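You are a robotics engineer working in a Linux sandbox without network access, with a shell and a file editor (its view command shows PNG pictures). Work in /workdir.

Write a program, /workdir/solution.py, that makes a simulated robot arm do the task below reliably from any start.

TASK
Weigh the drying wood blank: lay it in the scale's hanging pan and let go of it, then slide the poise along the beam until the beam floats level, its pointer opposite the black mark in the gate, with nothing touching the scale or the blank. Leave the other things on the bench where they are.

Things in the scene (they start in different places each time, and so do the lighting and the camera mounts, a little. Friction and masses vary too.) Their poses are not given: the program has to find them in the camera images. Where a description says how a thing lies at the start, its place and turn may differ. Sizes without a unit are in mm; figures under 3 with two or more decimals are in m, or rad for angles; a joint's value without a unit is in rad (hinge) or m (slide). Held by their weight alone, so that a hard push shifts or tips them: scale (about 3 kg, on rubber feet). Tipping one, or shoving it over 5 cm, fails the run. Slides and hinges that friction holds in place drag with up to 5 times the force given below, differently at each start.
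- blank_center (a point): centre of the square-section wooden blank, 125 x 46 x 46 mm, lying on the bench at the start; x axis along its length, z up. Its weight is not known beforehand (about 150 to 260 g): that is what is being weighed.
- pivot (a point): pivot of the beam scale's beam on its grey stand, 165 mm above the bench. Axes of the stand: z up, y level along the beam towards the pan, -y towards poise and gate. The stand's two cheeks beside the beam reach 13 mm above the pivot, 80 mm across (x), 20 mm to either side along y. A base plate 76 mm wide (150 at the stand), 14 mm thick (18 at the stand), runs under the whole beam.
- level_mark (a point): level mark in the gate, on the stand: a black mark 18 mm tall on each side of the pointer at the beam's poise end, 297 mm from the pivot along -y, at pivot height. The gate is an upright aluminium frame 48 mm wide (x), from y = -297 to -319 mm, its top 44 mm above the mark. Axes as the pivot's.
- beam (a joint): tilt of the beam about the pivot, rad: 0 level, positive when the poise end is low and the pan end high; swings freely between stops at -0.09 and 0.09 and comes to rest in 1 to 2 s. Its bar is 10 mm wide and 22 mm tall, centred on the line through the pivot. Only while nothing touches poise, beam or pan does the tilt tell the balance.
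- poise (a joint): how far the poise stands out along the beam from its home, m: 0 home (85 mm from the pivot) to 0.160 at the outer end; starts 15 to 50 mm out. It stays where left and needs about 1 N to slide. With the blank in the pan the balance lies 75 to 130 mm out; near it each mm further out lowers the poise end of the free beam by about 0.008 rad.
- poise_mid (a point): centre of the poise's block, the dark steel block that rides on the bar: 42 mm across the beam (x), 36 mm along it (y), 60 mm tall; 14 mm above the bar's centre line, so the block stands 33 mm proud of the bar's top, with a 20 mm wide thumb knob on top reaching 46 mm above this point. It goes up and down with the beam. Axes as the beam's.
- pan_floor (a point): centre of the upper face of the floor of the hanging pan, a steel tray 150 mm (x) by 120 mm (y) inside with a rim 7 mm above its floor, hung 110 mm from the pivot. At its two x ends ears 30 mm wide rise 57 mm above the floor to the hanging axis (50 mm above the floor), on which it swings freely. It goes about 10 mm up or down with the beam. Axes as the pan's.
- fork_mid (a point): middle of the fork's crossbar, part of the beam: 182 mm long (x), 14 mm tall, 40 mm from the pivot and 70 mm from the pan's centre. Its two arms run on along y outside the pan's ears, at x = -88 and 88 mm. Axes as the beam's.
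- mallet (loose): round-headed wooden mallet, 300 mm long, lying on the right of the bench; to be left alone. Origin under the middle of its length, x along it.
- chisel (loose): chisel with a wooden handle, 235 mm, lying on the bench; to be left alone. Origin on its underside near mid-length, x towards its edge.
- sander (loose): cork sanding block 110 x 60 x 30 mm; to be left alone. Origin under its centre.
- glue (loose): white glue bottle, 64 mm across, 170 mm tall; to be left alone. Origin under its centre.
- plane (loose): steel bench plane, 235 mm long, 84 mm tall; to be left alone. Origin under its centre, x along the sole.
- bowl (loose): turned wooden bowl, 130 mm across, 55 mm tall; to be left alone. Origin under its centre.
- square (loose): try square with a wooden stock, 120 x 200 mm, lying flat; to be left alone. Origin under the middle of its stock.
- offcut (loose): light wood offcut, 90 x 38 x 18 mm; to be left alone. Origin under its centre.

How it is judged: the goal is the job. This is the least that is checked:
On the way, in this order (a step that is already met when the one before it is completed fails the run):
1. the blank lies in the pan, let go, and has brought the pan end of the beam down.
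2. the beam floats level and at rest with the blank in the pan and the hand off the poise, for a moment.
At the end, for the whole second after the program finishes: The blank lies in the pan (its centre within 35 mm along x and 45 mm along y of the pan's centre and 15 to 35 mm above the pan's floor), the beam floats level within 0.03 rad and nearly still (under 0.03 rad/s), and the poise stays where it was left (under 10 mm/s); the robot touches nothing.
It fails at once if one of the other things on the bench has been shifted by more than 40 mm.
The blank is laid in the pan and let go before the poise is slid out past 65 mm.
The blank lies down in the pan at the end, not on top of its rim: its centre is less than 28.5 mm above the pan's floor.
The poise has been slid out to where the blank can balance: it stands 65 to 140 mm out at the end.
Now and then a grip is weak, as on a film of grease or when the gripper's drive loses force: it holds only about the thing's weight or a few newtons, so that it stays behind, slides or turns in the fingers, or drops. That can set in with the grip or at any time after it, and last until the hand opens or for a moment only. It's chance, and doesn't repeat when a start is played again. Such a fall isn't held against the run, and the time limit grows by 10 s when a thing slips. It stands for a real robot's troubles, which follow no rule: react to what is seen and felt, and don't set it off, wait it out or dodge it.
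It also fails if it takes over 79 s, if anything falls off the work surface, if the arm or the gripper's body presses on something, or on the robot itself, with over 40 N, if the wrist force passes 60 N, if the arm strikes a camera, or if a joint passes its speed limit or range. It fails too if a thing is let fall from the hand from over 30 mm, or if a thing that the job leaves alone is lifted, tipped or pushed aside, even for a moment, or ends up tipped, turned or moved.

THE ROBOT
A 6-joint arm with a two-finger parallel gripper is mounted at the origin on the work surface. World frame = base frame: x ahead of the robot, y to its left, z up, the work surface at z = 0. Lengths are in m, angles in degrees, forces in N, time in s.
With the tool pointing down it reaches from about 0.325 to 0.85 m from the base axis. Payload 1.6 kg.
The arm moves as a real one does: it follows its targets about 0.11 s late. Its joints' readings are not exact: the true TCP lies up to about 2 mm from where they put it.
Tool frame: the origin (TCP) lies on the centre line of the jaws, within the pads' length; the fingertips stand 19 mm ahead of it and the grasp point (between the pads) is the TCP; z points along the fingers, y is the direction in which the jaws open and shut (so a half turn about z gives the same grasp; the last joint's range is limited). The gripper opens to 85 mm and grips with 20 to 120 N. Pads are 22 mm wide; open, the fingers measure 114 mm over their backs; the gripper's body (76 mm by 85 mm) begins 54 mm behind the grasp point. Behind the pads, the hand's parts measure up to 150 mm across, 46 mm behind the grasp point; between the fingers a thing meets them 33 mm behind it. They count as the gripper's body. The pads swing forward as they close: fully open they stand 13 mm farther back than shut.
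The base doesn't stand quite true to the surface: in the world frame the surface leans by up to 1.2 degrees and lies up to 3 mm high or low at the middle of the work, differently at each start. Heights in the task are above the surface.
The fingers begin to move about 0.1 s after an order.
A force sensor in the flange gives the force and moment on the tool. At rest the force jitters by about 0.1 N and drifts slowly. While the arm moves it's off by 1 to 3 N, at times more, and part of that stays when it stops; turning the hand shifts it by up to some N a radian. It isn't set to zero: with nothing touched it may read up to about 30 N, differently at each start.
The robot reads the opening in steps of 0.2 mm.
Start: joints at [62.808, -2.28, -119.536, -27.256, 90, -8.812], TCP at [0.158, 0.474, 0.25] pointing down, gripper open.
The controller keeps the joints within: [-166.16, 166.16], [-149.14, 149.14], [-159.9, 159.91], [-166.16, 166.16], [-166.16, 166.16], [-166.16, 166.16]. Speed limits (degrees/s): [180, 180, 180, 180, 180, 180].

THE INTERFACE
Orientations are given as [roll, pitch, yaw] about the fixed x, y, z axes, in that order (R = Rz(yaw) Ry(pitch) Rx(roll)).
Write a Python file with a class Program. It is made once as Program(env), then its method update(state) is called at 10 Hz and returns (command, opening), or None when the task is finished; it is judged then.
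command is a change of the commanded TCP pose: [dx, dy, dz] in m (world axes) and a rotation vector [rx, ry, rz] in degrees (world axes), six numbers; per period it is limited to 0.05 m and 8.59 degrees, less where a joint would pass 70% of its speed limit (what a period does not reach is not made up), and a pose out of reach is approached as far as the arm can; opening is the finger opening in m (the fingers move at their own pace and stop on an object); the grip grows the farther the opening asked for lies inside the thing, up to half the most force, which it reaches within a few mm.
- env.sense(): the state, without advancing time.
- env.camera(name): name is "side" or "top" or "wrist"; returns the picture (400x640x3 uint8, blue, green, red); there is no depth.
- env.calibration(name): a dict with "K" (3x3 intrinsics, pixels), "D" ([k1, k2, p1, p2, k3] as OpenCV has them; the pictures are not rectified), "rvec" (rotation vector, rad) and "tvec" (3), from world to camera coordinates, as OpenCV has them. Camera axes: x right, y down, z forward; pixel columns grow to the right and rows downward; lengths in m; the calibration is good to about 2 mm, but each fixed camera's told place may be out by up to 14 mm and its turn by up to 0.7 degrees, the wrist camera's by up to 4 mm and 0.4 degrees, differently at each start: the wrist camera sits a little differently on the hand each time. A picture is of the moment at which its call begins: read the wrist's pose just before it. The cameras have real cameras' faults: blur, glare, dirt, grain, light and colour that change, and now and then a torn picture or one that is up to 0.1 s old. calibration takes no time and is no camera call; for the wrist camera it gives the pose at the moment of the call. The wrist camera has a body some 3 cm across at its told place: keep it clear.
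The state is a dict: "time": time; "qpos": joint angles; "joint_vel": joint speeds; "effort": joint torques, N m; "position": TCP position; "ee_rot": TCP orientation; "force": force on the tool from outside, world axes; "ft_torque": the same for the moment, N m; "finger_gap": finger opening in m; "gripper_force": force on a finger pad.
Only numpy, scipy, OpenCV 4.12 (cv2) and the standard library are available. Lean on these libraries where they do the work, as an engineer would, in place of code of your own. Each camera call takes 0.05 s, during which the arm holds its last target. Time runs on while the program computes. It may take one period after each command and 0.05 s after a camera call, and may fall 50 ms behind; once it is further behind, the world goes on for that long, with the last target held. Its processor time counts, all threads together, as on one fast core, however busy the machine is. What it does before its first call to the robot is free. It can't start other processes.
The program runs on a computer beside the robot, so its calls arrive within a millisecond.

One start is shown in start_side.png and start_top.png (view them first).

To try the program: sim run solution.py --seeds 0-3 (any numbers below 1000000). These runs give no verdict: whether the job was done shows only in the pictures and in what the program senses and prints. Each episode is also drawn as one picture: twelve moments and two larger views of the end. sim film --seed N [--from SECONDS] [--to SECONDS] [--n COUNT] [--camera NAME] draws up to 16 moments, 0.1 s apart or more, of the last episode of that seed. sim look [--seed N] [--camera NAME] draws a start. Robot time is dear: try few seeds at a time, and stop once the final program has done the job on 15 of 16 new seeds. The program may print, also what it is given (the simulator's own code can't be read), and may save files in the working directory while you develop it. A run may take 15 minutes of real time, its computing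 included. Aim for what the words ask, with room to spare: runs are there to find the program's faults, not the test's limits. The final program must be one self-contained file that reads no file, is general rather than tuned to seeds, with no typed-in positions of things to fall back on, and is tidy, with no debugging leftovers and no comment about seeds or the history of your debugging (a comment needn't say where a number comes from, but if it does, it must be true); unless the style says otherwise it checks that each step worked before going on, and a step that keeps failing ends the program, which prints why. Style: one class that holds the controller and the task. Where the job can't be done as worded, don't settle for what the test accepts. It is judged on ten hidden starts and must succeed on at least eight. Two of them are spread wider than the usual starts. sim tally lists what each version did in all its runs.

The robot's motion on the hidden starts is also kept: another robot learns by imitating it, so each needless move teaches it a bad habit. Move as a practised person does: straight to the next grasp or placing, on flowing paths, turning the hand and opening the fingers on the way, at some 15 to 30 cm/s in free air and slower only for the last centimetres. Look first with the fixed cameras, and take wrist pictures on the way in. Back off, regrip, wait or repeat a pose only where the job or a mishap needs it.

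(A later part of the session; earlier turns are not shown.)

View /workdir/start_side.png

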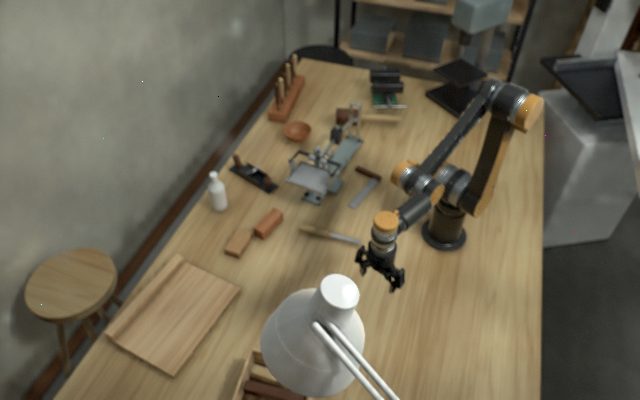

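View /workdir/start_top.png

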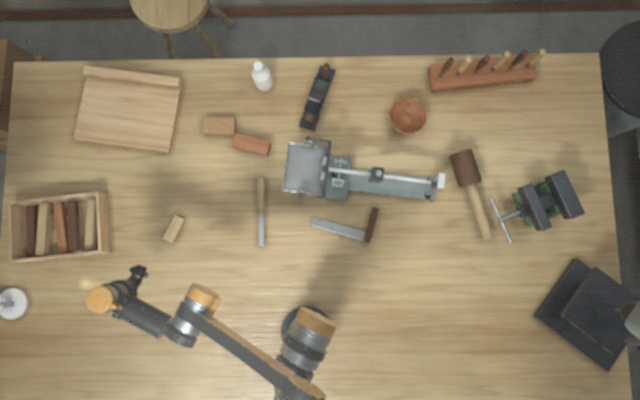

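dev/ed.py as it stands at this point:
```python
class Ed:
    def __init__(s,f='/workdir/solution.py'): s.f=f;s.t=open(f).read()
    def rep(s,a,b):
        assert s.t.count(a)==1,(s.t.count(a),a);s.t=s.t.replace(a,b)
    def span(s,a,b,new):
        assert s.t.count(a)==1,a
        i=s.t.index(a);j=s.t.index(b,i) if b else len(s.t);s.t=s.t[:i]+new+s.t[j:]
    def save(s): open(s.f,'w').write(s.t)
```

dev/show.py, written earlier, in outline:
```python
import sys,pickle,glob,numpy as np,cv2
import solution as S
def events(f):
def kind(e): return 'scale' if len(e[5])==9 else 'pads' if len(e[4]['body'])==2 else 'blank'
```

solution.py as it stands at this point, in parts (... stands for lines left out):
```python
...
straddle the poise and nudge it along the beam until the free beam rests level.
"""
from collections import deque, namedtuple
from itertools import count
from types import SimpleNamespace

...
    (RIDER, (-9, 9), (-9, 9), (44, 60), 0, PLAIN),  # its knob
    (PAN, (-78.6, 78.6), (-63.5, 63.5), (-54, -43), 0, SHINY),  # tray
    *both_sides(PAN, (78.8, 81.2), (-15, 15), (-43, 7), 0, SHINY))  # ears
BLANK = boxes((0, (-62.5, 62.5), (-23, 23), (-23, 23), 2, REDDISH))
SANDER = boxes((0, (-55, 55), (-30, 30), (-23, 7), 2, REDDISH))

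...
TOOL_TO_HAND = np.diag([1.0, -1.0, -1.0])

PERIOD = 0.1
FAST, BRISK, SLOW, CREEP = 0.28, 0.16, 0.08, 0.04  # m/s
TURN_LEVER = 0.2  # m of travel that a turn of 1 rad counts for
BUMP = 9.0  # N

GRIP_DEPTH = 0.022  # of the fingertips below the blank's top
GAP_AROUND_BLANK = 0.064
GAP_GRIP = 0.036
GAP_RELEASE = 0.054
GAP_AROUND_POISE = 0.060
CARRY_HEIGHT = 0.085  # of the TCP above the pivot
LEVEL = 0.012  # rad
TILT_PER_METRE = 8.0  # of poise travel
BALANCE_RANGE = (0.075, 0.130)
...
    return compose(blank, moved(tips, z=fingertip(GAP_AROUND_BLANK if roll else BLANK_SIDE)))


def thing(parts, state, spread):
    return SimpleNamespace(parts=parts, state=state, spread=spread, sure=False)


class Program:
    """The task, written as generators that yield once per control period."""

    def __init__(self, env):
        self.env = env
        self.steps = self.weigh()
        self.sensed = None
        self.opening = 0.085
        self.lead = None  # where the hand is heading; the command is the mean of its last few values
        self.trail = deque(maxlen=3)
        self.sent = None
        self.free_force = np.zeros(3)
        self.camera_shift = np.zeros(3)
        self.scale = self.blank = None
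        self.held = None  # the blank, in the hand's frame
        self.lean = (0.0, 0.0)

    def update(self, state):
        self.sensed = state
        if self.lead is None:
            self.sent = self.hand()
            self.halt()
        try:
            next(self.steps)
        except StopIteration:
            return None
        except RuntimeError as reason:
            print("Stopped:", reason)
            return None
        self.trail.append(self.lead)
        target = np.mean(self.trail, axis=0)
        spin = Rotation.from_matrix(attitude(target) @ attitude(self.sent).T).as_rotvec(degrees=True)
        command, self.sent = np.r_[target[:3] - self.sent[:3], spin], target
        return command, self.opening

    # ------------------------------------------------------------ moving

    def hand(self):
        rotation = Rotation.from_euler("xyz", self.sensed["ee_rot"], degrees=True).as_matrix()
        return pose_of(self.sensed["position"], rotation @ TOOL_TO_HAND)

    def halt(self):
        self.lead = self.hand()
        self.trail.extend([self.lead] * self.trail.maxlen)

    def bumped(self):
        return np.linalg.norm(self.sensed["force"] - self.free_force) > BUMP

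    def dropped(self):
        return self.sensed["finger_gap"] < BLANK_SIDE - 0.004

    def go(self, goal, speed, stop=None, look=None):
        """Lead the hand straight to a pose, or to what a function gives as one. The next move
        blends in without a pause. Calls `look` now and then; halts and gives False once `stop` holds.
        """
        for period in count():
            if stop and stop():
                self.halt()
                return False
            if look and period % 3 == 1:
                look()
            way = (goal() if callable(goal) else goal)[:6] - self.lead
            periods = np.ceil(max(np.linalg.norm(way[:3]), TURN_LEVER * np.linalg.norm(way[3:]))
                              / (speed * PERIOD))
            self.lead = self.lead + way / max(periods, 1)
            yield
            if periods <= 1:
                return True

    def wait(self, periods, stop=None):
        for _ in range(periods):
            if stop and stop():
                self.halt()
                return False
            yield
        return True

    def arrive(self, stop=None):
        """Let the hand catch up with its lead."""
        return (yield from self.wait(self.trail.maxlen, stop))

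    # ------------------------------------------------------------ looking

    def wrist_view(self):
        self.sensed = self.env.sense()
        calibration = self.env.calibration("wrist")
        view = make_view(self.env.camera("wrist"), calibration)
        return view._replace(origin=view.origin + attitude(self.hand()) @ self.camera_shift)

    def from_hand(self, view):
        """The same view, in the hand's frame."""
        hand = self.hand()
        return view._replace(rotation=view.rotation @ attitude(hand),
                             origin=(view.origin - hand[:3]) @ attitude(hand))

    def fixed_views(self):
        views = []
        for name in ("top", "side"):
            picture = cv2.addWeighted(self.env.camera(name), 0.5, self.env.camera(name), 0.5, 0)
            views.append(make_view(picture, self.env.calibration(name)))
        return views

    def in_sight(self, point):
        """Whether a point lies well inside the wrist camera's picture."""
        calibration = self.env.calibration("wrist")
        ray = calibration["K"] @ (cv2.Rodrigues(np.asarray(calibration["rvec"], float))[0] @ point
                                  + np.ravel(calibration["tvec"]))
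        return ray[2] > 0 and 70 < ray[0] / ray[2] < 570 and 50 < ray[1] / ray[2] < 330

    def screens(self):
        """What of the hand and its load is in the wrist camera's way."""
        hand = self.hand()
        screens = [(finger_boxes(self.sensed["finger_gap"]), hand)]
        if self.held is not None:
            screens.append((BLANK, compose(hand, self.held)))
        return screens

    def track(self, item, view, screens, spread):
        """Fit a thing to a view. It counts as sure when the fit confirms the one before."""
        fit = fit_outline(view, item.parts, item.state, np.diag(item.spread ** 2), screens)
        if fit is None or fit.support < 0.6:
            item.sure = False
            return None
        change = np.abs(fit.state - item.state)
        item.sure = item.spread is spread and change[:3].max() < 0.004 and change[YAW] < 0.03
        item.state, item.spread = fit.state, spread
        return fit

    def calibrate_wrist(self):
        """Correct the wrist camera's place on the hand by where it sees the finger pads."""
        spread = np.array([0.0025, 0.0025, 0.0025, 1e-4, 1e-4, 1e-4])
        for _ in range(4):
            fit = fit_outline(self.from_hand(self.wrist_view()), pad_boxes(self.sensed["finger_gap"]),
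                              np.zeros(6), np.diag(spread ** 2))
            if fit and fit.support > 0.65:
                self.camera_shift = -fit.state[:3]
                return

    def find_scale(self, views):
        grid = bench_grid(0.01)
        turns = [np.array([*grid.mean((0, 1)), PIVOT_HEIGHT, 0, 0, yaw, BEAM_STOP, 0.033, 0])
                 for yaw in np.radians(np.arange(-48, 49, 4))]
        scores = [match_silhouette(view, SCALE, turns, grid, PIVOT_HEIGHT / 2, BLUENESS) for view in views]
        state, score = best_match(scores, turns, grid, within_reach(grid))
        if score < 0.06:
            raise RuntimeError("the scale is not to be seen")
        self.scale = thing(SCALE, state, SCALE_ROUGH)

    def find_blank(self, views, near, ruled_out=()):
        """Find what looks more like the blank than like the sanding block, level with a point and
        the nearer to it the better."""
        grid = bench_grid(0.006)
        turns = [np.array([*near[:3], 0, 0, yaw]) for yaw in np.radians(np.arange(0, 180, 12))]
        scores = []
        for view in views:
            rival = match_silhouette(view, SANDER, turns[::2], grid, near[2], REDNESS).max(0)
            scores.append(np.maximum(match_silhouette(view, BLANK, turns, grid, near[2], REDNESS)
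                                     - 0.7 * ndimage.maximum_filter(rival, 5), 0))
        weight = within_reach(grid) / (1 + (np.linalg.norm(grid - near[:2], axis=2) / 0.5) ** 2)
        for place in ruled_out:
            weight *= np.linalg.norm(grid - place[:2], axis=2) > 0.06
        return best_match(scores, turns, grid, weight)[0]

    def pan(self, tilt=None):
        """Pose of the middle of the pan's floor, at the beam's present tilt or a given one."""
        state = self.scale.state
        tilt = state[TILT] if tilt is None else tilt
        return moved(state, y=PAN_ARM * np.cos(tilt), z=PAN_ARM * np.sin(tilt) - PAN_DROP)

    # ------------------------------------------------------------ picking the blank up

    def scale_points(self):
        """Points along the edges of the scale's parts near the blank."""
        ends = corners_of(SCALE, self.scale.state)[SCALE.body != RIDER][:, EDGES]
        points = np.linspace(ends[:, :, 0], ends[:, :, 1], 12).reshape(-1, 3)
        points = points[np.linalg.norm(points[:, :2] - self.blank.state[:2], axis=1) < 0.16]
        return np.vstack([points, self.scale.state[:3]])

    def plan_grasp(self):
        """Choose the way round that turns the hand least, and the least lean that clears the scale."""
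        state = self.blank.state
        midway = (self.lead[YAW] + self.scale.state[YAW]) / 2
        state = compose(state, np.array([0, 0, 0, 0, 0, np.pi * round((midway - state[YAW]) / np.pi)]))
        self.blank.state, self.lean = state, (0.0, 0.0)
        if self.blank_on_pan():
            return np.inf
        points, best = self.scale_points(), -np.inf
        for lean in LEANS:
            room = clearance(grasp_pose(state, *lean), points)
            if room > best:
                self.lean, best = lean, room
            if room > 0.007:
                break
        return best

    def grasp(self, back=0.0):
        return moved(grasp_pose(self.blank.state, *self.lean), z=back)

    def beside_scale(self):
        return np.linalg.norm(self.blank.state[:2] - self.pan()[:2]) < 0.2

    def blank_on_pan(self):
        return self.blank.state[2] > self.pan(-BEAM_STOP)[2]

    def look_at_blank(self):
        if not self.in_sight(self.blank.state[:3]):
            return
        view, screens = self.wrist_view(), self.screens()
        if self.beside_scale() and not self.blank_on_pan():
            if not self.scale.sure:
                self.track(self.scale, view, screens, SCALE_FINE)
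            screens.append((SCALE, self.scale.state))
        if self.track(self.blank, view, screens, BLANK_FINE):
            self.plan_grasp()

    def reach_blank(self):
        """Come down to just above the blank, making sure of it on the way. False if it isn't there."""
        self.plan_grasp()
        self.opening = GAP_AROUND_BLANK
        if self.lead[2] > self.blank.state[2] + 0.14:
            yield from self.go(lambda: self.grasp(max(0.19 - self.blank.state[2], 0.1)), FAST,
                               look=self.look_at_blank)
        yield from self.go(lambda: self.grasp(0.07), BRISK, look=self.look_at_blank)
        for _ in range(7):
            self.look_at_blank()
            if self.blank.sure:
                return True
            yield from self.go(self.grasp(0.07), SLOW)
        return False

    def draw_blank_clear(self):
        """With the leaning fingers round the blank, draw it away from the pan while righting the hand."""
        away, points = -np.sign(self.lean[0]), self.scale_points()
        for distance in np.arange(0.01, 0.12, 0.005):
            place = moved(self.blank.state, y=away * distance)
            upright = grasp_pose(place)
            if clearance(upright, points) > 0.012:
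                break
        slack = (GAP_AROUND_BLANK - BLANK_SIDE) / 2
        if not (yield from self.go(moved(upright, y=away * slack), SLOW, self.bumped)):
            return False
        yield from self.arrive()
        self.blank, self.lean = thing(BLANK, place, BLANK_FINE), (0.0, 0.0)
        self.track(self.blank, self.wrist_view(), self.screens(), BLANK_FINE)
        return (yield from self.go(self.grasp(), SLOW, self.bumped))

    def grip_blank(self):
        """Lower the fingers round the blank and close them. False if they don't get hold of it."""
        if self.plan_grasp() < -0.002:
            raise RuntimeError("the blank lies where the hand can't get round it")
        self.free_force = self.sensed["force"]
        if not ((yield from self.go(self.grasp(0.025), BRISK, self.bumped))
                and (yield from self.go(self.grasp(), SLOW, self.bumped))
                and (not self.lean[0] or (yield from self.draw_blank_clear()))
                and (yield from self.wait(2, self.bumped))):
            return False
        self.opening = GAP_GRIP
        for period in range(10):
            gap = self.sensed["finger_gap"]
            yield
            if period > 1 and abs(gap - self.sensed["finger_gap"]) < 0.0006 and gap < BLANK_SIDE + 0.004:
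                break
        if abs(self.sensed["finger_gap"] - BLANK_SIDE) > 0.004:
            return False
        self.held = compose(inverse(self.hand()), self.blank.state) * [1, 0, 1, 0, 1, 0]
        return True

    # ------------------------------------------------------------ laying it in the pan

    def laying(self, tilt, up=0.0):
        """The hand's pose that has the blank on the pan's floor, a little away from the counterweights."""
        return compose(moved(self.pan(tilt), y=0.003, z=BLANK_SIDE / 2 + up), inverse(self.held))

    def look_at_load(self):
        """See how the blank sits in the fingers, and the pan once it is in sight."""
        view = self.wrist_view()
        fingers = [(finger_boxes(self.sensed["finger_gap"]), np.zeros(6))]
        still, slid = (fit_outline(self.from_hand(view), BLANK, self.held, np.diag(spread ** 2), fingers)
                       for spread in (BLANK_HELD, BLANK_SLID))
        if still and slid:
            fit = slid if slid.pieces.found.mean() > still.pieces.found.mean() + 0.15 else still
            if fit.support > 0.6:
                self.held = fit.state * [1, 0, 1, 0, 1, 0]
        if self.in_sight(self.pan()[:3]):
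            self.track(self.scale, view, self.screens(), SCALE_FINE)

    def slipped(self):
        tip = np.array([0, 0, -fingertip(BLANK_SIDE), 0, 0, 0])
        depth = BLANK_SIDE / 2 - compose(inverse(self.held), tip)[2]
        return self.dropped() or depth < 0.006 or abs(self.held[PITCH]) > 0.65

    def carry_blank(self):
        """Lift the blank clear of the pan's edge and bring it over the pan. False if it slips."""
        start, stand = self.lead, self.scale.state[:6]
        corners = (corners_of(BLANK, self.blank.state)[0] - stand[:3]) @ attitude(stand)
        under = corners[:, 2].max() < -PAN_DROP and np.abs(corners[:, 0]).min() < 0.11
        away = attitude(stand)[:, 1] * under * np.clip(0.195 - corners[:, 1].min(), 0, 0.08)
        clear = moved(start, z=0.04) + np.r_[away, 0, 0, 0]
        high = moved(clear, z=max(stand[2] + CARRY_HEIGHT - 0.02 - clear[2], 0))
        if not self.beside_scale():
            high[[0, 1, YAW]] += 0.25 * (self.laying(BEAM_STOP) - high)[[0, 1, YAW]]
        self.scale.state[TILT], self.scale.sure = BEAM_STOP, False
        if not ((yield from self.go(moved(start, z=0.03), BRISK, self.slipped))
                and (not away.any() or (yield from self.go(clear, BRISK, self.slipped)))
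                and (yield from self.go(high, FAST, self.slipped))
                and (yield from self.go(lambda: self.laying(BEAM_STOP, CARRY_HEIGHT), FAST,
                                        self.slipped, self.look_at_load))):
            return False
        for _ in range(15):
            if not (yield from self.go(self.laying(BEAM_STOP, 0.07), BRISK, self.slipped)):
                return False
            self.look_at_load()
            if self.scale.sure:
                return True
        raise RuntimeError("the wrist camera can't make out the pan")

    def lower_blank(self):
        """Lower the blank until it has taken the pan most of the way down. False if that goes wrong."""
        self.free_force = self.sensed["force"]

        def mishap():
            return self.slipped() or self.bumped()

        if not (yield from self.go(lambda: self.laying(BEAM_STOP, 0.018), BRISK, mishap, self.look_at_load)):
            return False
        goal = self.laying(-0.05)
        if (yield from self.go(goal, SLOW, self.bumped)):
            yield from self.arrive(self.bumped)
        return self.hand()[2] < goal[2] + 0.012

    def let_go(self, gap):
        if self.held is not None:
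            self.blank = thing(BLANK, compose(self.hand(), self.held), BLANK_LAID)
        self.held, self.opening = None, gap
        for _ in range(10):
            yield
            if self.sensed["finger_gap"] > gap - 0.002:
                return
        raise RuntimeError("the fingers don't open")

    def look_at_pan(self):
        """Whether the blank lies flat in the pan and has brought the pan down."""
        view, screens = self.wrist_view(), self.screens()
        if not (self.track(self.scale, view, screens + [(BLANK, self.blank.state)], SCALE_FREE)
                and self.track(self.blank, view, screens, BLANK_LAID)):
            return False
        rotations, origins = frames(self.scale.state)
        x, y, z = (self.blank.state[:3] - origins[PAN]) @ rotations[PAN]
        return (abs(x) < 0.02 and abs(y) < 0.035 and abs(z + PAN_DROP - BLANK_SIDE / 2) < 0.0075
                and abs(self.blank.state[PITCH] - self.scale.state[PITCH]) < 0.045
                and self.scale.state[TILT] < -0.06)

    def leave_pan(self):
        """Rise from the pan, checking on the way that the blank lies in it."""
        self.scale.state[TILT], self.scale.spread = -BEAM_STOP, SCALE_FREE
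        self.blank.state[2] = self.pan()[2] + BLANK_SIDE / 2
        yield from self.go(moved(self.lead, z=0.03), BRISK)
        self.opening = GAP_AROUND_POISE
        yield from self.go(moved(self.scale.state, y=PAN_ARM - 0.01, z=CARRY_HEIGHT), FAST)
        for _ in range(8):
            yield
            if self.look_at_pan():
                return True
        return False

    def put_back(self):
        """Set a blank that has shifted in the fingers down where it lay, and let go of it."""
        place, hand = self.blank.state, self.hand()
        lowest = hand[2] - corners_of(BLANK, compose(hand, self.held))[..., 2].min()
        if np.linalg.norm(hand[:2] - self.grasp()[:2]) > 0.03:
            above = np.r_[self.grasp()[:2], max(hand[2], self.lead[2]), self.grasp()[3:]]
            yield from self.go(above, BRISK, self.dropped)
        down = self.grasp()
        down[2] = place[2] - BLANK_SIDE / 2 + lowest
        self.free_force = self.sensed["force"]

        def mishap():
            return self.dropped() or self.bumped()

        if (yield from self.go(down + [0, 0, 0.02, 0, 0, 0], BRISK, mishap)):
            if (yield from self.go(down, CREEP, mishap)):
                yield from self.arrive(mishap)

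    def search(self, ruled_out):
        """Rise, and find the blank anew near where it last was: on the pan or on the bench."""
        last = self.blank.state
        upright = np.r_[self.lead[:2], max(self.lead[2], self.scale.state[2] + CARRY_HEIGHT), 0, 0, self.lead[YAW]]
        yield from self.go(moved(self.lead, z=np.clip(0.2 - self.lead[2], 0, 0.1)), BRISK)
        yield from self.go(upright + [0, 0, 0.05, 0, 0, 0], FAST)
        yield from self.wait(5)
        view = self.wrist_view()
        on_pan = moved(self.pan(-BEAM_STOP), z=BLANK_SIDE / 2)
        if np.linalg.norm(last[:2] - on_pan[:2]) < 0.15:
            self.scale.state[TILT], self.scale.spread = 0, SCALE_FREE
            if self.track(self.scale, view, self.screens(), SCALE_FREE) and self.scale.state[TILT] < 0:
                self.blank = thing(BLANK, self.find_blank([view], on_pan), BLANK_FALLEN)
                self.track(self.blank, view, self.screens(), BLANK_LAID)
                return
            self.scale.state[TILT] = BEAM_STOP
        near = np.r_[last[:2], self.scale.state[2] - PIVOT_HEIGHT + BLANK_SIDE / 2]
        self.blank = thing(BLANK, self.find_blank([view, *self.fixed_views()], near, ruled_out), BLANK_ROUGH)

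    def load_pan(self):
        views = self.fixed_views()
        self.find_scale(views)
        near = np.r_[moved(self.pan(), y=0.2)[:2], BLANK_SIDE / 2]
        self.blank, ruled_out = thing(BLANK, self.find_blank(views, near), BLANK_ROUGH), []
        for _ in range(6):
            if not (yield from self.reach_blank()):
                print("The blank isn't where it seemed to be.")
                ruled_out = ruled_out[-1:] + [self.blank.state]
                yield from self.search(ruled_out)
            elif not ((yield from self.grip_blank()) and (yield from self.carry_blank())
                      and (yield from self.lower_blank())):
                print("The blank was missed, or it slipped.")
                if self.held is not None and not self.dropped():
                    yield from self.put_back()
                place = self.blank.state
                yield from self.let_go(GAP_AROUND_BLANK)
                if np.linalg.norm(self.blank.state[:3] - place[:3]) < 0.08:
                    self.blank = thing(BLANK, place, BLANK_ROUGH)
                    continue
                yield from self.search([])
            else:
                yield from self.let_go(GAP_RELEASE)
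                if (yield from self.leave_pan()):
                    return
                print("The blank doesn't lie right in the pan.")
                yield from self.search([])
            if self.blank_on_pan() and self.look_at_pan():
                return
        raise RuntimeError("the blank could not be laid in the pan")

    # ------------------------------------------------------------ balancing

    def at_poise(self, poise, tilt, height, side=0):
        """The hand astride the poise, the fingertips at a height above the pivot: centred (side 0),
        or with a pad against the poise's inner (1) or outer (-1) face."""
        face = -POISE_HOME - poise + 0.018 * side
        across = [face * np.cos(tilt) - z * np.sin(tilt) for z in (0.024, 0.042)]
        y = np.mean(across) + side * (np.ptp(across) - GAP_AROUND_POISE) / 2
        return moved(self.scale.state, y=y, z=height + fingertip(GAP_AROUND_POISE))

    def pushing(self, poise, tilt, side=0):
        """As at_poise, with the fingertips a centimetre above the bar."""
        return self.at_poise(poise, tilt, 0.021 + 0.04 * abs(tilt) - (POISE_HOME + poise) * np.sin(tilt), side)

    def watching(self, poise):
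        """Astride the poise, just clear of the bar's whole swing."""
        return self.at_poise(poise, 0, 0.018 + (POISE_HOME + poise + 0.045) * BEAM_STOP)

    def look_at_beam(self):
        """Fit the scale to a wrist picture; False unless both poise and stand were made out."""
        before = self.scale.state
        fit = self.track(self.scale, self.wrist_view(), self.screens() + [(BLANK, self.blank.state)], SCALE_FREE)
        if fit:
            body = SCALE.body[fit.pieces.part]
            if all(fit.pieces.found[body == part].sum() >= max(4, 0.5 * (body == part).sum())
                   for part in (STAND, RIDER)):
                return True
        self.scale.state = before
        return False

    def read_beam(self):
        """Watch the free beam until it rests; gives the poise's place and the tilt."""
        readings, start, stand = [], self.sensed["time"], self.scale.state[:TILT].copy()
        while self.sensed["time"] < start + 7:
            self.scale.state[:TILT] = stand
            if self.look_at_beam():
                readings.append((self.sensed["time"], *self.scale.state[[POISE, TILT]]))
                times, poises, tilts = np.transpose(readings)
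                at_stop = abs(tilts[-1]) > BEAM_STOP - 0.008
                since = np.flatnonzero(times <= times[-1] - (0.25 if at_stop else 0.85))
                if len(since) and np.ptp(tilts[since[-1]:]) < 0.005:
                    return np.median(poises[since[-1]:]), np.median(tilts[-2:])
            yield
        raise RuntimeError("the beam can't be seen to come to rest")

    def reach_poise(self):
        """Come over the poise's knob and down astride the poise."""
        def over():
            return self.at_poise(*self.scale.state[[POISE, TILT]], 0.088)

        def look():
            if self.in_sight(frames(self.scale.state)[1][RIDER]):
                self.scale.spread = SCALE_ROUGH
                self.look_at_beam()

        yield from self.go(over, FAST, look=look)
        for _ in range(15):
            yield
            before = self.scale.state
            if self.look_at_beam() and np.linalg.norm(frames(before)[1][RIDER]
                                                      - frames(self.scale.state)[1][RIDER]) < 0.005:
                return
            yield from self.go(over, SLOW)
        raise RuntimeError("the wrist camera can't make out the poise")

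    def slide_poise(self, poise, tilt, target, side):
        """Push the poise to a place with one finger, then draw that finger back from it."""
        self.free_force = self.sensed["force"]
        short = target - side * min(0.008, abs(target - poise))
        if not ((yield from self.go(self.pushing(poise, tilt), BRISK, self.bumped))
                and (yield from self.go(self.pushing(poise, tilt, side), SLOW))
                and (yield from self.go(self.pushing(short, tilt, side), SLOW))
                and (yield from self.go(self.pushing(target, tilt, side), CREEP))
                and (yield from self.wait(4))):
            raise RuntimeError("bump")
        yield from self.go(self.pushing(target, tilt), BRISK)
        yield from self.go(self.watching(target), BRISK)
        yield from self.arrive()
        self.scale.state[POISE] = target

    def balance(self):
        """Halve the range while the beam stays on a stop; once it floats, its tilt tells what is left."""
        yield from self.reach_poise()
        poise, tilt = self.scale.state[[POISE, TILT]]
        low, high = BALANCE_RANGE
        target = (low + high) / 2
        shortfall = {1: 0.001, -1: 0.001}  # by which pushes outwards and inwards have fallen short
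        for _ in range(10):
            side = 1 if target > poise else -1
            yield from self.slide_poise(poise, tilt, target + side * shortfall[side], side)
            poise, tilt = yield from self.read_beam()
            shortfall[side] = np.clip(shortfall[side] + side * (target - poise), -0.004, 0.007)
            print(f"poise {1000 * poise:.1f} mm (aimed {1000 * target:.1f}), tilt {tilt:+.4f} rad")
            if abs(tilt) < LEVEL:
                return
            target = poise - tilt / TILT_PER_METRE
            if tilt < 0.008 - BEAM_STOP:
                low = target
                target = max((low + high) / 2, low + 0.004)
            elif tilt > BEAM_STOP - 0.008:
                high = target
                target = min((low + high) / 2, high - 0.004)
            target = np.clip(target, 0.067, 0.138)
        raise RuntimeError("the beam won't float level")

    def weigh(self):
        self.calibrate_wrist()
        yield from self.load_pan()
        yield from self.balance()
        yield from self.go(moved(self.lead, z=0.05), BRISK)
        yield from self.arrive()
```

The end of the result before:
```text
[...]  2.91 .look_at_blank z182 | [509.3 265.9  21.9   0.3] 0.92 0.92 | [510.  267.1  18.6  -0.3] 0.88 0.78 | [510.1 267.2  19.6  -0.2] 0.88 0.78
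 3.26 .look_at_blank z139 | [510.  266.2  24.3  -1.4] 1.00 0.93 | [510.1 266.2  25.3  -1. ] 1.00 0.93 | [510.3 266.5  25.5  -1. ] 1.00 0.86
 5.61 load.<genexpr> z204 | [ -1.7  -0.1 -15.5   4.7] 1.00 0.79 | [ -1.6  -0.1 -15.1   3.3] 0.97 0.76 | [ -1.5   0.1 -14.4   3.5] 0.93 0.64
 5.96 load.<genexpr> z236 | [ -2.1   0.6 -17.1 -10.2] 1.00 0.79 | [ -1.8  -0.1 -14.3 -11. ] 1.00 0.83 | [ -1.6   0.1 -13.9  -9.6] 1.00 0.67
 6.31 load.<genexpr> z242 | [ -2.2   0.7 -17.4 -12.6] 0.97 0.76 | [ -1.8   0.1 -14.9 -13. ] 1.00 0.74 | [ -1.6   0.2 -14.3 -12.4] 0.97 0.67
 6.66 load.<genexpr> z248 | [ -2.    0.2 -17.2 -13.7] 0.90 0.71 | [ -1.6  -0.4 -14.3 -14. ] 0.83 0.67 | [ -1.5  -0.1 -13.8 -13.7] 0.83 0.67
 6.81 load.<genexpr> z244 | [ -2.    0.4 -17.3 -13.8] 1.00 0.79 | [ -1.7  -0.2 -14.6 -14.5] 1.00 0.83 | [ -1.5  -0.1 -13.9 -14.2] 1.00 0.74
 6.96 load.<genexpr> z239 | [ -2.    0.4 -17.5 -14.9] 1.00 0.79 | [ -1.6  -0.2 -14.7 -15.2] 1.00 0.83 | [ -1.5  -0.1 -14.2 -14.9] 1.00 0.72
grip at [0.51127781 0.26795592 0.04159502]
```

```bash
cd /workdir; python3 - <<'E'
import sys;sys.path.insert(0,'dev')
from ed import Ed
e=Ed()
e.rep("(-23, 23), (-23, 23), 2, REDDISH","(-23, 23), (-23, 23), 2.5, REDDISH")
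e.rep("FAST, BRISK, SLOW, CREEP = 0.28, 0.16, 0.08, 0.04","FAST, BRISK, SLOW, CREEP = 0.28, 0.16, 0.08, 0.05")
e.rep("BUMP = 9.0  # N\n","TOUCH, KNOCK = 9.0, 14.0  # N: changes of force that stop a careful move, and any move\nFIRM_GRIP = 15.0  # N\nPICTURE_LAG = 0.015  # s\n")
e.rep("GRIP_DEPTH = 0.022","GRIP_DEPTH = 0.021")
e.rep("def thing(parts","""def subset(parts, body):
    return Boxes(*(field[parts.body == body] for field in parts))


def share_found(fit, body):
    \"\"\"The share of the outline of one of the scale's bodies that a fit found in the picture.\"\"\"
    chosen = (SCALE.body[fit.pieces.part] == body) & ~fit.pieces.crease
    return fit.pieces.found[chosen].sum() / max(chosen.sum(), 8)


def thing(parts""")
e.span("class Program:",None,'''class Program:
    """The task, written as generators that yield once per control period.

    A mishap that can be mended raises InterruptedError; one that ends the job raises RuntimeError.
    """

    def __init__(self, env):
        self.env = env
        self.steps = self.weigh()
        self.sensed = None
        self.velocity = np.zeros(3)
        self.opening = 0.085
        self.lead = None  # where the hand is heading; the command is the mean of its last few values
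        self.trail = deque(maxlen=3)
        self.sent = None
        self.camera_shift = np.zeros(3)
        self.scale = self.blank = None
        self.held = None  # the blank's pose in the hand's frame
        self.lean = (0.0, 0.0)

    def update(self, state):
        before, self.sensed = self.sensed, state
        if before is None:
            self.sent = self.hand()
            self.halt()
        else:
            self.velocity = (state["position"] - before["position"]) / max(state["time"] - before["time"], PERIOD)
        try:
            next(self.steps)
        except StopIteration:
            return None
        except (RuntimeError, InterruptedError) as reason:
            print("Stopped:", reason)
            return None
        self.trail.append(self.lead)
        target = np.mean(self.trail, axis=0)
        spin = Rotation.from_matrix(attitude(target) @ attitude(self.sent).T).as_rotvec(degrees=True)
        command, self.sent = np.r_[target[:3] - self.sent[:3], spin], target
        return command, self.opening

    def weigh(self):
        self.calibrate_wrist()
        yield from self.load_pan()
        yield from self.balance()
        yield from self.go(moved(self.lead, z=0.05), BRISK, rest=4)

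    # ------------------------------------------------------------ moving

    def hand(self):
        rotation = Rotation.from_euler("xyz", self.sensed["ee_rot"], degrees=True).as_matrix()
        return pose_of(self.sensed["position"], rotation @ TOOL_TO_HAND)

    def halt(self):
        self.lead = self.hand()
        self.trail.extend([self.lead] * self.trail.maxlen)

    def go(self, goal, speed, look=None, check=None, limit=KNOCK, rest=0):
        """Lead the hand straight to a pose, or to what a function gives as one.

        The next move blends in without a pause, unless the hand is given some periods of rest.
        Calls `look` now and then, and halts on a change of force or if `check` names a mishap.
        """
        force = self.sensed["force"]
        for period in count():
            knocked = np.linalg.norm(self.sensed["force"] - force) > limit
            mishap = "the hand met something" if knocked else check and check()
            if mishap:
                self.halt()
                raise InterruptedError(mishap)
            if look and period % 3 == 1:
                look()
            way = (goal() if callable(goal) else goal)[:6] - self.lead
            periods = np.ceil(max(np.linalg.norm(way[:3]), TURN_LEVER * np.linalg.norm(way[3:]))
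                              / (speed * PERIOD))
            self.lead = self.lead + way / max(periods, 1)
            yield
            rest -= periods <= 1
            if rest < 0:
                return

    def rise(self, height, check=None):
        """Draw the hand back along the fingers until it is at least so high."""
        yield from self.go(moved(self.lead, z=max(height - self.lead[2], 0)), FAST, check=check, limit=2 * KNOCK)

    def set_fingers(self, opening):
        """Open or close the fingers, until they stand still."""
        self.opening = opening
        for period in range(10):
            gap = self.sensed["finger_gap"]
            yield
            now = self.sensed["finger_gap"]
            if abs(now - opening) < 0.002 or (period > 1 and abs(now - gap) < 0.0006):
                return

    # ------------------------------------------------------------ looking

    def wrist_view(self):
        self.sensed = self.env.sense()
        calibration = self.env.calibration("wrist")
        view = make_view(self.env.camera("wrist"), calibration)
        return view._replace(origin=view.origin + attitude(self.hand()) @ self.camera_shift)

    def from_hand(self, view):
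        """The same view, in the hand's frame."""
        hand = self.hand()
        return view._replace(rotation=view.rotation @ attitude(hand),
                             origin=(view.origin - hand[:3]) @ attitude(hand))

    def fixed_views(self):
        views = []
        for name in ("top", "side"):
            picture = cv2.addWeighted(self.env.camera(name), 0.5, self.env.camera(name), 0.5, 0)
            views.append(make_view(picture, self.env.calibration(name)))
        return views

    def in_sight(self, point):
        """Whether a point lies well inside the wrist camera's picture."""
        calibration = self.env.calibration("wrist")
        ray = calibration["K"] @ (cv2.Rodrigues(np.asarray(calibration["rvec"], float))[0] @ point
                                  + np.ravel(calibration["tvec"]))
        return ray[2] > 0 and 90 < ray[0] / ray[2] < 550 and 70 < ray[1] / ray[2] < 330

    def screens(self):
        """What of the hand and its load is in the wrist camera's way."""
        hand = self.hand()
        screens = [(finger_boxes(self.sensed["finger_gap"]), hand)]
        if self.held is not None:
            screens.append((BLANK, compose(hand, self.held)))
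        return screens

    def track(self, item, view, spread, screens=()):
        """Fit a thing to a wrist view. It counts as sure when a good fit confirms the one before."""
        view = view._replace(origin=view.origin - PICTURE_LAG * self.velocity)
        fit = fit_outline(view, item.parts, item.state, np.diag(item.spread ** 2), [*self.screens(), *screens])
        if fit is None or fit.support < 0.62:
            item.sure = False
            return None
        change = np.abs(fit.state - item.state)
        item.sure = (item.spread is spread and fit.support > 0.7
                     and change[:3].max() < 0.005 and change[YAW] < 0.03)
        item.state, item.spread = fit.state, spread
        return fit

    def calibrate_wrist(self):
        """Correct the wrist camera's place on the hand by where it sees the finger pads."""
        spread = np.array([0.0025, 0.0025, 0.0025, 1e-4, 1e-4, 1e-4])
        for _ in range(4):
            fit = fit_outline(self.from_hand(self.wrist_view()), pad_boxes(self.sensed["finger_gap"]),
                              np.zeros(6), np.diag(spread ** 2))
            if fit and fit.support > 0.65:
                self.camera_shift = -fit.state[:3]
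                return

    def find_scale(self, views):
        grid = bench_grid(0.01)
        turns = [np.array([*grid.mean((0, 1)), PIVOT_HEIGHT, 0, 0, yaw, BEAM_STOP, 0.033, 0])
                 for yaw in np.radians(np.arange(-48, 49, 4))]
        scores = [match_silhouette(view, SCALE, turns, grid, PIVOT_HEIGHT / 2, BLUENESS) for view in views]
        state, score = best_match(scores, turns, grid, within_reach(grid))
        if score < 0.06:
            raise RuntimeError("the scale is not to be seen")
        self.scale = thing(SCALE, state, SCALE_ROUGH)

    def find_blank(self, views, near, ruled_out=()):
        """Find what looks more like the blank than like the sanding block, level with a point and
        the nearer to it the better."""
        grid = bench_grid(0.006)
        turns = [np.array([*near[:3], 0, 0, yaw]) for yaw in np.radians(np.arange(0, 180, 12))]
        scores = []
        for view in views:
            rival = match_silhouette(view, SANDER, turns[::2], grid, near[2], REDNESS).max(0)
            scores.append(np.maximum(match_silhouette(view, BLANK, turns, grid, near[2], REDNESS)
                                     - 0.7 * ndimage.maximum_filter(rival, 5), 0))
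        weight = within_reach(grid) / (1 + (np.linalg.norm(grid - near[:2], axis=2) / 0.5) ** 2)
        for place in ruled_out:
            weight *= np.linalg.norm(grid - place[:2], axis=2) > 0.06
        return best_match(scores, turns, grid, weight)[0]

    def pan(self, tilt=None):
        """Pose of the middle of the pan's floor, at the beam's present tilt or a given one."""
        state = self.scale.state
        tilt = state[TILT] if tilt is None else tilt
        return moved(state, y=PAN_ARM * np.cos(tilt), z=PAN_ARM * np.sin(tilt) - PAN_DROP)

    def carry_height(self):
        return self.scale.state[2] + CARRY_HEIGHT

    # ------------------------------------------------------------ picking the blank up

    def beside_scale(self):
        return np.linalg.norm(self.blank.state[:2] - self.pan()[:2]) < 0.2

    def blank_on_pan(self):
        return self.blank.state[2] > self.pan(-BEAM_STOP)[2]

    def scale_points(self):
        """Points along the edges of the scale's parts near the blank."""
        ends = corners_of(SCALE, self.scale.state)[SCALE.body != RIDER][:, EDGES]
        points = np.linspace(ends[:, :, 0], ends[:, :, 1], 12).reshape(-1, 3)
        points = points[np.linalg.norm(points[:, :2] - self.blank.state[:2], axis=1) < 0.16]
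        return np.vstack([points, self.scale.state[:3]])

    def plan_grasp(self):
        """Choose the way round that turns the hand least, and the least lean that clears the scale.
        Gives the room that is left."""
        state = self.blank.state
        midway = (self.lead[YAW] + self.scale.state[YAW]) / 2
        state = compose(state, np.array([0, 0, 0, 0, 0, np.pi * round((midway - state[YAW]) / np.pi)]))
        self.blank.state, self.lean = state, (0.0, 0.0)
        if self.blank_on_pan():
            return np.inf
        points, best = self.scale_points(), -np.inf
        for lean in LEANS:
            room = clearance(grasp_pose(state, *lean), points)
            if room > best:
                self.lean, best = lean, room
            if room > 0.007:
                break
        return best

    def grasp(self, back=0.0):
        return moved(grasp_pose(self.blank.state, *self.lean), z=back)

    def look_at_blank(self):
        if not self.in_sight(self.blank.state[:3]):
            return
        view, screens = self.wrist_view(), []
        if self.beside_scale() and not self.blank_on_pan():
            if not self.scale.sure:
                self.track(self.scale, view, SCALE_FINE)
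            screens.append((SCALE, self.scale.state))
        if self.track(self.blank, view, BLANK_FINE, screens):
            self.plan_grasp()

    def hover(self, back, done):
        """Come to a place over the blank and look until `done` holds; False if it never does."""
        yield from self.go(lambda: self.grasp(back), FAST if back > 0.1 else BRISK, self.look_at_blank)
        for _ in range(7):
            self.look_at_blank()
            if done():
                return True
            yield from self.go(self.grasp(back), SLOW)
        return False

    def reach_blank(self):
        """Come down to just above the blank, making sure of it on the way. False if it isn't there."""
        self.plan_grasp()
        self.opening = GAP_AROUND_BLANK
        if self.lead[2] > self.blank.state[2] + 0.14:
            if not (yield from self.hover(max(0.19 - self.blank.state[2], 0.11),
                                          lambda: self.blank.spread is BLANK_FINE)):
                return False
        return (yield from self.hover(0.07, lambda: self.blank.sure))

    def draw_blank_clear(self):
        """With the leaning fingers round the blank, draw it away from the pan while righting the hand."""
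        away, points = -np.sign(self.lean[0]), self.scale_points()
        for distance in np.arange(0.01, 0.12, 0.005):
            place = moved(self.blank.state, y=away * distance)
            if clearance(grasp_pose(place), points) > 0.012:
                break
        self.blank, self.lean = thing(BLANK, place, BLANK_FINE), (0.0, 0.0)
        slack = (GAP_AROUND_BLANK - BLANK_SIDE) / 2
        yield from self.go(moved(self.grasp(), y=away * slack), SLOW, rest=3)
        self.track(self.blank, self.wrist_view(), BLANK_FINE)

    def grip_blank(self):
        """Lower the fingers round the blank and close them on it."""
        if self.plan_grasp() < -0.002:
            raise RuntimeError("the blank lies where the hand can't get round it")
        yield from self.go(self.grasp(0.025), BRISK, limit=TOUCH)
        if self.lean[0]:
            yield from self.go(self.grasp(), SLOW, limit=TOUCH, rest=2)
            yield from self.draw_blank_clear()
        yield from self.go(self.grasp(), SLOW, limit=TOUCH, rest=2)
        for _ in range(3):
            yield from self.set_fingers(GAP_GRIP)
            if abs(self.sensed["finger_gap"] - BLANK_SIDE) > 0.004:
                raise InterruptedError("the fingers missed the blank")
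            if self.sensed["gripper_force"] > FIRM_GRIP:
                self.held = compose(inverse(self.hand()), self.blank.state) * [1, 0, 1, 0, 1, 0]
                return
            print("The grip is weak; gripping again.")
            yield from self.set_fingers(GAP_RELEASE)
        raise InterruptedError("the grip stays weak")

    # ------------------------------------------------------------ laying it in the pan

    def laying(self, tilt, up=0.0):
        """The hand's pose that has the blank on the pan's floor, a little away from the counterweights."""
        return compose(moved(self.pan(tilt), y=0.003, z=BLANK_SIDE / 2 + up), inverse(self.held))

    def look_at_load(self):
        """See how the blank sits in the fingers, and the pan once it is in sight."""
        view = self.wrist_view()
        fingers = [(finger_boxes(self.sensed["finger_gap"]), np.zeros(6))]
        still, slid = [fit_outline(self.from_hand(view), BLANK, self.held, np.diag(spread ** 2), fingers)
                       for spread in (BLANK_HELD, BLANK_SLID)]
        if still and slid:
            fit = slid if slid.pieces.found.mean() > still.pieces.found.mean() + 0.2 else still
            if fit.support > 0.6:
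                self.held = fit.state * [1, 0, 1, 0, 1, 0]
        if self.in_sight(self.pan()[:3]):
            self.track(self.scale, view, SCALE_FINE)

    def dropped(self):
        return self.sensed["finger_gap"] < BLANK_SIDE - 0.004 and "the blank is out of the fingers"

    def slipped(self):
        tip = np.array([0, 0, -fingertip(BLANK_SIDE), 0, 0, 0])
        depth = BLANK_SIDE / 2 - compose(inverse(self.held), tip)[2]
        return self.dropped() or ((depth < 0.006 or abs(self.held[PITCH]) > 0.65) and "the blank slid in the fingers")

    def lift_blank(self):
        """Lift the blank, clear of the pan's edge if it lies under it."""
        stand = self.scale.state[:6]
        corners = (corners_of(BLANK, self.blank.state)[0] - stand[:3]) @ attitude(stand)
        under = not self.blank_on_pan() and np.abs(corners[:, 0]).min() < 0.11
        away = attitude(stand)[:, 1] * under * np.clip(0.195 - corners[:, 1].min(), 0, 0.08)
        yield from self.go(moved(self.lead, z=0.03), BRISK, check=self.slipped)
        if away.any():
            yield from self.go(moved(self.lead, z=0.015) + np.r_[away, 0, 0, 0], BRISK, check=self.slipped)
        high = moved(self.lead, z=self.carry_height() - 0.02 - self.lead[2])
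        self.scale.state[TILT] = BEAM_STOP
        if not self.beside_scale():
            high[[0, 1, YAW]] += 0.25 * (self.laying(BEAM_STOP) - high)[[0, 1, YAW]]
        yield from self.go(high, FAST, check=self.slipped)

    def lay_blank(self):
        """Bring the blank over the pan and lower it until it has taken the pan most of the way down."""
        self.scale.sure = False
        yield from self.go(lambda: self.laying(BEAM_STOP, CARRY_HEIGHT), FAST, self.look_at_load, self.slipped)
        for _ in range(15):
            yield from self.go(self.laying(BEAM_STOP, 0.07), BRISK, check=self.slipped)
            self.look_at_load()
            if self.scale.sure:
                break
        else:
            raise RuntimeError("the wrist camera can't make out the pan")
        yield from self.go(lambda: self.laying(BEAM_STOP, 0.016), BRISK, self.look_at_load, self.slipped, TOUCH)
        goal = self.laying(-0.035)
        try:
            yield from self.go(goal, CREEP, rest=2)
        except InterruptedError:
            if self.hand()[2] > goal[2] + 0.01:
                raise

    def let_go(self, gap):
        self.held = None
        yield from self.set_fingers(gap)
        if self.sensed["finger_gap"] < gap - 0.004:
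            raise RuntimeError("the fingers don't open")

    def look_at_pan(self):
        """Whether the blank lies flat in the pan and has brought the pan down."""
        view = self.wrist_view()
        if not (self.track(self.scale, view, SCALE_FREE, [(BLANK, self.blank.state)])
                and self.track(self.blank, view, BLANK_LAID)):
            return False
        rotations, origins = frames(self.scale.state)
        x, y, z = (self.blank.state[:3] - origins[PAN]) @ rotations[PAN]
        return (abs(x) < 0.018 and abs(y) < 0.035 and -0.012 < z + PAN_DROP - BLANK_SIDE / 2 < 0.005
                and abs(self.blank.state[PITCH] - self.scale.state[PITCH]) < 0.05
                and self.scale.state[TILT] < -0.06)

    def leave_pan(self):
        """Let go and rise from the pan, checking on the way that the blank lies in it."""
        self.scale.state[TILT], self.scale.spread = -BEAM_STOP, SCALE_FREE
        self.blank = thing(BLANK, moved(self.pan(), z=BLANK_SIDE / 2), BLANK_LAID)
        yield from self.let_go(GAP_RELEASE)
        yield from self.go(moved(self.lead, z=0.03), BRISK)
        self.opening = GAP_AROUND_POISE
        yield from self.go(moved(self.scale.state, y=PAN_ARM - 0.01, z=CARRY_HEIGHT), FAST)
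        for _ in range(8):
            yield
            if self.look_at_pan():
                return
        raise InterruptedError("the blank doesn't lie right in the pan")

    # ------------------------------------------------------------ mending mishaps

    def put_back(self):
        """Set a blank that has slid in the fingers down where it lay."""
        hand, down = self.hand(), self.grasp()
        hanging = hand[2] - corners_of(BLANK, compose(hand, self.held))[..., 2].min()
        down[2] = self.blank.state[2] - BLANK_SIDE / 2 + hanging
        if np.linalg.norm(hand[:2] - down[:2]) > 0.02:
            yield from self.rise(self.scale.state[2] + 0.03 + hanging, self.dropped)
            yield from self.go(np.r_[down[:2], self.lead[2], down[3:]], FAST, check=self.dropped)
        yield from self.go(down + [0, 0, 0.025, 0, 0, 0], BRISK, check=self.dropped)
        with suppress(InterruptedError):
            yield from self.go(down, CREEP, limit=TOUCH, rest=3)

    def search(self, ruled_out=()):
        """Rise, and find the blank anew near the hand: on the pan if that is down, or on the bench."""
        yield from self.rise(self.carry_height() - 0.03)
        yield from self.go(np.r_[self.lead[:2], self.carry_height() + 0.05, 0, 0, self.lead[YAW]], FAST, rest=5)
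        view = self.wrist_view()
        on_pan = moved(self.pan(-BEAM_STOP), z=BLANK_SIDE / 2)
        if np.linalg.norm(self.lead[:2] - on_pan[:2]) < 0.15:
            self.scale.state[TILT], self.scale.spread = 0, SCALE_FREE
            if self.track(self.scale, view, SCALE_FREE) and self.scale.state[TILT] < 0:
                self.blank = thing(BLANK, self.find_blank([view], on_pan), BLANK_FALLEN)
                self.track(self.blank, view, BLANK_LAID)
                return
        self.scale.state[TILT], self.scale.spread = BEAM_STOP, SCALE_FINE if self.scale.sure else SCALE_ROUGH
        near = np.r_[self.lead[:2], self.scale.state[2] - PIVOT_HEIGHT + BLANK_SIDE / 2]
        self.blank = thing(BLANK, self.find_blank([view, *self.fixed_views()], near, ruled_out), BLANK_ROUGH)

    def recover(self):
        """After a mishap: rise if the blank is still held well, or else let go and see where it is."""
        if self.held is not None and not self.slipped():
            self.scale.spread = SCALE_ROUGH
            return (yield from self.rise(self.carry_height(), self.slipped))
        if self.held is not None and not self.dropped():
            yield from self.put_back()
        yield from self.let_go(GAP_AROUND_BLANK)
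        if np.linalg.norm(self.lead[:3] - self.blank.state[:3]) < 0.12 and not self.blank_on_pan():
            self.blank = thing(BLANK, self.blank.state, BLANK_ROUGH)
            yield from self.rise(self.blank.state[2] + 0.08)
        else:
            yield from self.search()

    def load_pan(self):
        views = self.fixed_views()
        self.find_scale(views)
        near = np.r_[moved(self.pan(), y=0.2)[:2], BLANK_SIDE / 2]
        self.blank = thing(BLANK, self.find_blank(views, near), BLANK_ROUGH)
        ruled_out, mishap = deque(maxlen=2), None
        for _ in range(7):
            try:
                if mishap:
                    yield from self.recover()
                    mishap = None
                if self.held is None:
                    if self.blank_on_pan() and any(self.look_at_pan() for _ in range(3)):
                        return
                    if not (yield from self.reach_blank()):
                        print("The blank isn't where it seemed to be.")
                        ruled_out.append(self.blank.state)
                        yield from self.search(ruled_out)
                        continue
                    yield from self.grip_blank()
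                    yield from self.lift_blank()
                yield from self.lay_blank()
                return (yield from self.leave_pan())
            except InterruptedError as reason:
                print("Mishap:", reason)
                mishap = reason
        raise RuntimeError("the blank could not be laid in the pan")

    # ------------------------------------------------------------ balancing

    def at_poise(self, poise, tilt, height, side=0):
        """The hand astride the poise, the fingertips at a height above the pivot: centred (side 0),
        or with a pad against the poise's inner (1) or outer (-1) face."""
        face = -POISE_HOME - poise + 0.018 * side
        across = [face * np.cos(tilt) - z * np.sin(tilt) for z in (0.024, 0.042)]
        y = np.mean(across) + side * (np.ptp(across) - GAP_AROUND_POISE) / 2
        return moved(self.scale.state, y=y, z=height + fingertip(GAP_AROUND_POISE))

    def pushing(self, poise, tilt, side=0):
        """As at_poise, with the fingertips a centimetre above the bar."""
        return self.at_poise(poise, tilt, 0.021 + 0.04 * abs(tilt) - (POISE_HOME + poise) * np.sin(tilt), side)

    def watching(self, poise):
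        """Astride the poise, just clear of the bar's whole swing."""
        return self.at_poise(poise, 0, 0.018 + (POISE_HOME + poise + 0.045) * BEAM_STOP)

    def look_at_beam(self):
        """Fit the scale to a wrist picture; False unless both poise and stand were made out."""
        before, view, load = self.scale.state, self.wrist_view(), [(BLANK, self.blank.state)]
        fit = self.track(self.scale, view, SCALE_FREE, load)
        if fit and share_found(fit, RIDER) < 0.7:
            self.scale.state = self.scan_for_poise(view)
            fit = self.track(self.scale, view, SCALE_FREE, load)
        if fit and min(share_found(fit, RIDER), share_found(fit, STAND)) > 0.55:
            return True
        self.scale.state = before
        return False

    def scan_for_poise(self, view):
        """The scale's state with the poise where along the bar, near the hand, its outline shows best."""
        states = self.scale.state + np.outer(np.arange(-0.03, 0.031, 0.002), np.eye(9)[POISE])
        rider, screens, scores = subset(SCALE, RIDER), self.screens(), []
        for state in states:
            pieces = outline(view, rider, state, screens)
            scores.append(edge_profiles(view, pieces, np.arange(-4, 5, 2), 2)[0].max(1).sum()
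                          if len(pieces.part) else 0)
        return states[np.argmax(scores)]

    def reach_poise(self):
        """Come over the poise's knob, and make sure of its place."""
        def over():
            return self.at_poise(*self.scale.state[[POISE, TILT]], 0.088)

        def look():
            if self.in_sight(frames(self.scale.state)[1][RIDER]):
                self.look_at_beam()

        yield from self.go(over, FAST, look)
        for _ in range(15):
            before = frames(self.scale.state)[1][RIDER]
            if self.look_at_beam() and np.linalg.norm(frames(self.scale.state)[1][RIDER] - before) < 0.004:
                return self.scale.state[[POISE, TILT]]
            yield from self.go(over, SLOW)
        raise RuntimeError("the wrist camera can't make out the poise")

    def slide_poise(self, poise, tilt, target, side):
        """Push the poise to a place with one finger, then draw that finger back from it."""
        yield from self.go(self.pushing(poise, tilt), BRISK, limit=TOUCH)
        if side * (target - poise) > 0.012:
            yield from self.go(self.pushing(poise, tilt, side), SLOW)
            yield from self.go(self.pushing(target - side * 0.008, tilt, side), SLOW)
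        yield from self.go(self.pushing(target, tilt, side), CREEP, rest=4)
        self.scale.state[POISE] = target
        yield from self.go(self.pushing(target, tilt), BRISK)
        yield from self.go(self.watching(target), BRISK, rest=3)

    def read_beam(self):
        """Watch the free beam until it rests; gives the poise's place and the tilt."""
        readings, start, stand = [], self.sensed["time"], self.scale.state[:TILT].copy()
        while self.sensed["time"] < start + 7:
            self.scale.state[:TILT] = stand
            if self.look_at_beam():
                readings.append((self.sensed["time"], *self.scale.state[[POISE, TILT]]))
                times, poises, tilts = np.transpose(readings)
                at_stop = abs(tilts[-1]) > ON_STOP
                since = np.flatnonzero(times <= times[-1] - (0.25 if at_stop else 0.85))
                if len(since) and np.ptp(tilts[since[-1]:]) < 0.005:
                    return np.median(poises[since[-1]:]), np.median(tilts[-3:])
            yield
        raise InterruptedError("the beam can't be seen to come to rest")

    def balance(self):
        """Halve the range while the beam stays on a stop; once it floats, its tilt tells what is left."""
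        poise, tilt = yield from self.reach_poise()
        low, high = BALANCE_RANGE
        target = (low + high) / 2
        shortfall = {1: 0.001, -1: 0.001}  # by which pushes outwards and inwards have fallen short
        for _ in range(10):
            side = 1 if target > poise else -1
            try:
                yield from self.slide_poise(poise, tilt, target + side * shortfall[side], side)
                poise, tilt = yield from self.read_beam()
            except InterruptedError as reason:
                print("Mishap:", reason)
                yield from self.rise(self.carry_height() + 0.02)
                poise, tilt = yield from self.reach_poise()
                continue
            print(f"Poise {1000 * poise:.1f} mm out, beam tilt {tilt:+.3f} rad.")
            if abs(tilt) < LEVEL:
                return
            shortfall[side] = np.clip(shortfall[side] + side * (target - poise), -0.004, 0.007)
            target = poise - tilt / TILT_PER_METRE
            if tilt < -ON_STOP:
                low = target
                target = max((low + high) / 2, low + 0.004)
            elif tilt > ON_STOP:
                high = target
                target = min((low + high) / 2, high - 0.004)
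            target = np.clip(target, 0.067, 0.138)
        raise RuntimeError("the beam won't float level")
''')
e.rep("LEVEL = 0.012  # rad","LEVEL, ON_STOP = 0.012, 0.082  # rad")
e.rep("from itertools import count","from contextlib import suppress\nfrom itertools import count")
e.save()
E
cat > dev/t_poise.py <<'E'
import sys;sys.path.insert(0,'dev')
from show import *
import time
for f in sorted(glob.glob('data/r*')):
    k=0
    for e in events(f):
        if e[0]=='pic': pic=e
        if e[0]=='fit' and 'reach_poise' in e[2] and k<3:
            k+=1
            v=S.make_view(pic[4],pic[3])._replace(rotation=e[3]['rotation'],origin=e[3]['origin'])
            P=S.Program(None);P.sensed=pic[2];P.wrist_view=lambda:v;P.blank=S.thing(S.BLANK,e[7][1][1],None);o=''
            for p0 in (.02,.033,.05):
                q=e[8].state.copy();q[7]=p0;P.scale=S.thing(S.SCALE,q,S.SCALE_FREE);t=time.time();ok=P.look_at_beam();t=time.time()-t
                r=P.track(P.scale,v,S.SCALE_FREE)
                o+=' | %d %.1f %.3f %.2f %.0fms'%(ok,P.scale.state[7]*1e3,P.scale.state[6],S.share_found(r,S.RIDER),t*1e3)
            print(f[-9:],round(e[1],2),o)
E
python3 dev/t_poise.py
```

```text
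16363.pkl 8.6  | 1 41.6 -0.078 0.71 129ms | 1 41.4 -0.078 0.71 53ms | 1 41.8 -0.078 0.71 50ms
16363.pkl 8.95  | 0 9.2 -0.085 0.09 121ms | 1 43.0 -0.082 0.62 210ms | 1 43.1 -0.083 0.54 107ms
18571.pkl 9.33  | 1 35.8 -0.084 0.73 108ms | 1 35.5 -0.085 0.73 44ms | 1 35.7 -0.084 0.73 112ms
18571.pkl 9.68  | 1 38.0 -0.086 0.85 111ms | 1 37.7 -0.086 0.85 46ms | 1 38.3 -0.086 0.85 46ms
18572.pkl 9.6  | 0 16.2 -0.099 0.23 119ms | 0 33.8 -0.098 0.14 122ms | 0 49.6 -0.098 0.00 123ms
18572.pkl 9.85  | 0 19.0 -0.099 0.45 114ms | 0 33.0 -0.099 0.07 118ms | 0 50.6 -0.099 0.14 118ms
18572.pkl 10.1  | 0 18.6 -0.088 0.45 119ms | 0 34.2 -0.087 0.15 123ms | 0 51.0 -0.087 0.31 119ms
18568.pkl 9.36  | 1 22.5 -0.087 0.92 48ms | 1 22.7 -0.086 0.92 217ms | 1 22.6 -0.087 0.92 121ms
18568.pkl 9.61  | 1 24.0 -0.089 0.57 189ms | 1 24.9 -0.092 0.62 190ms | 1 24.3 -0.090 0.64 113ms
```

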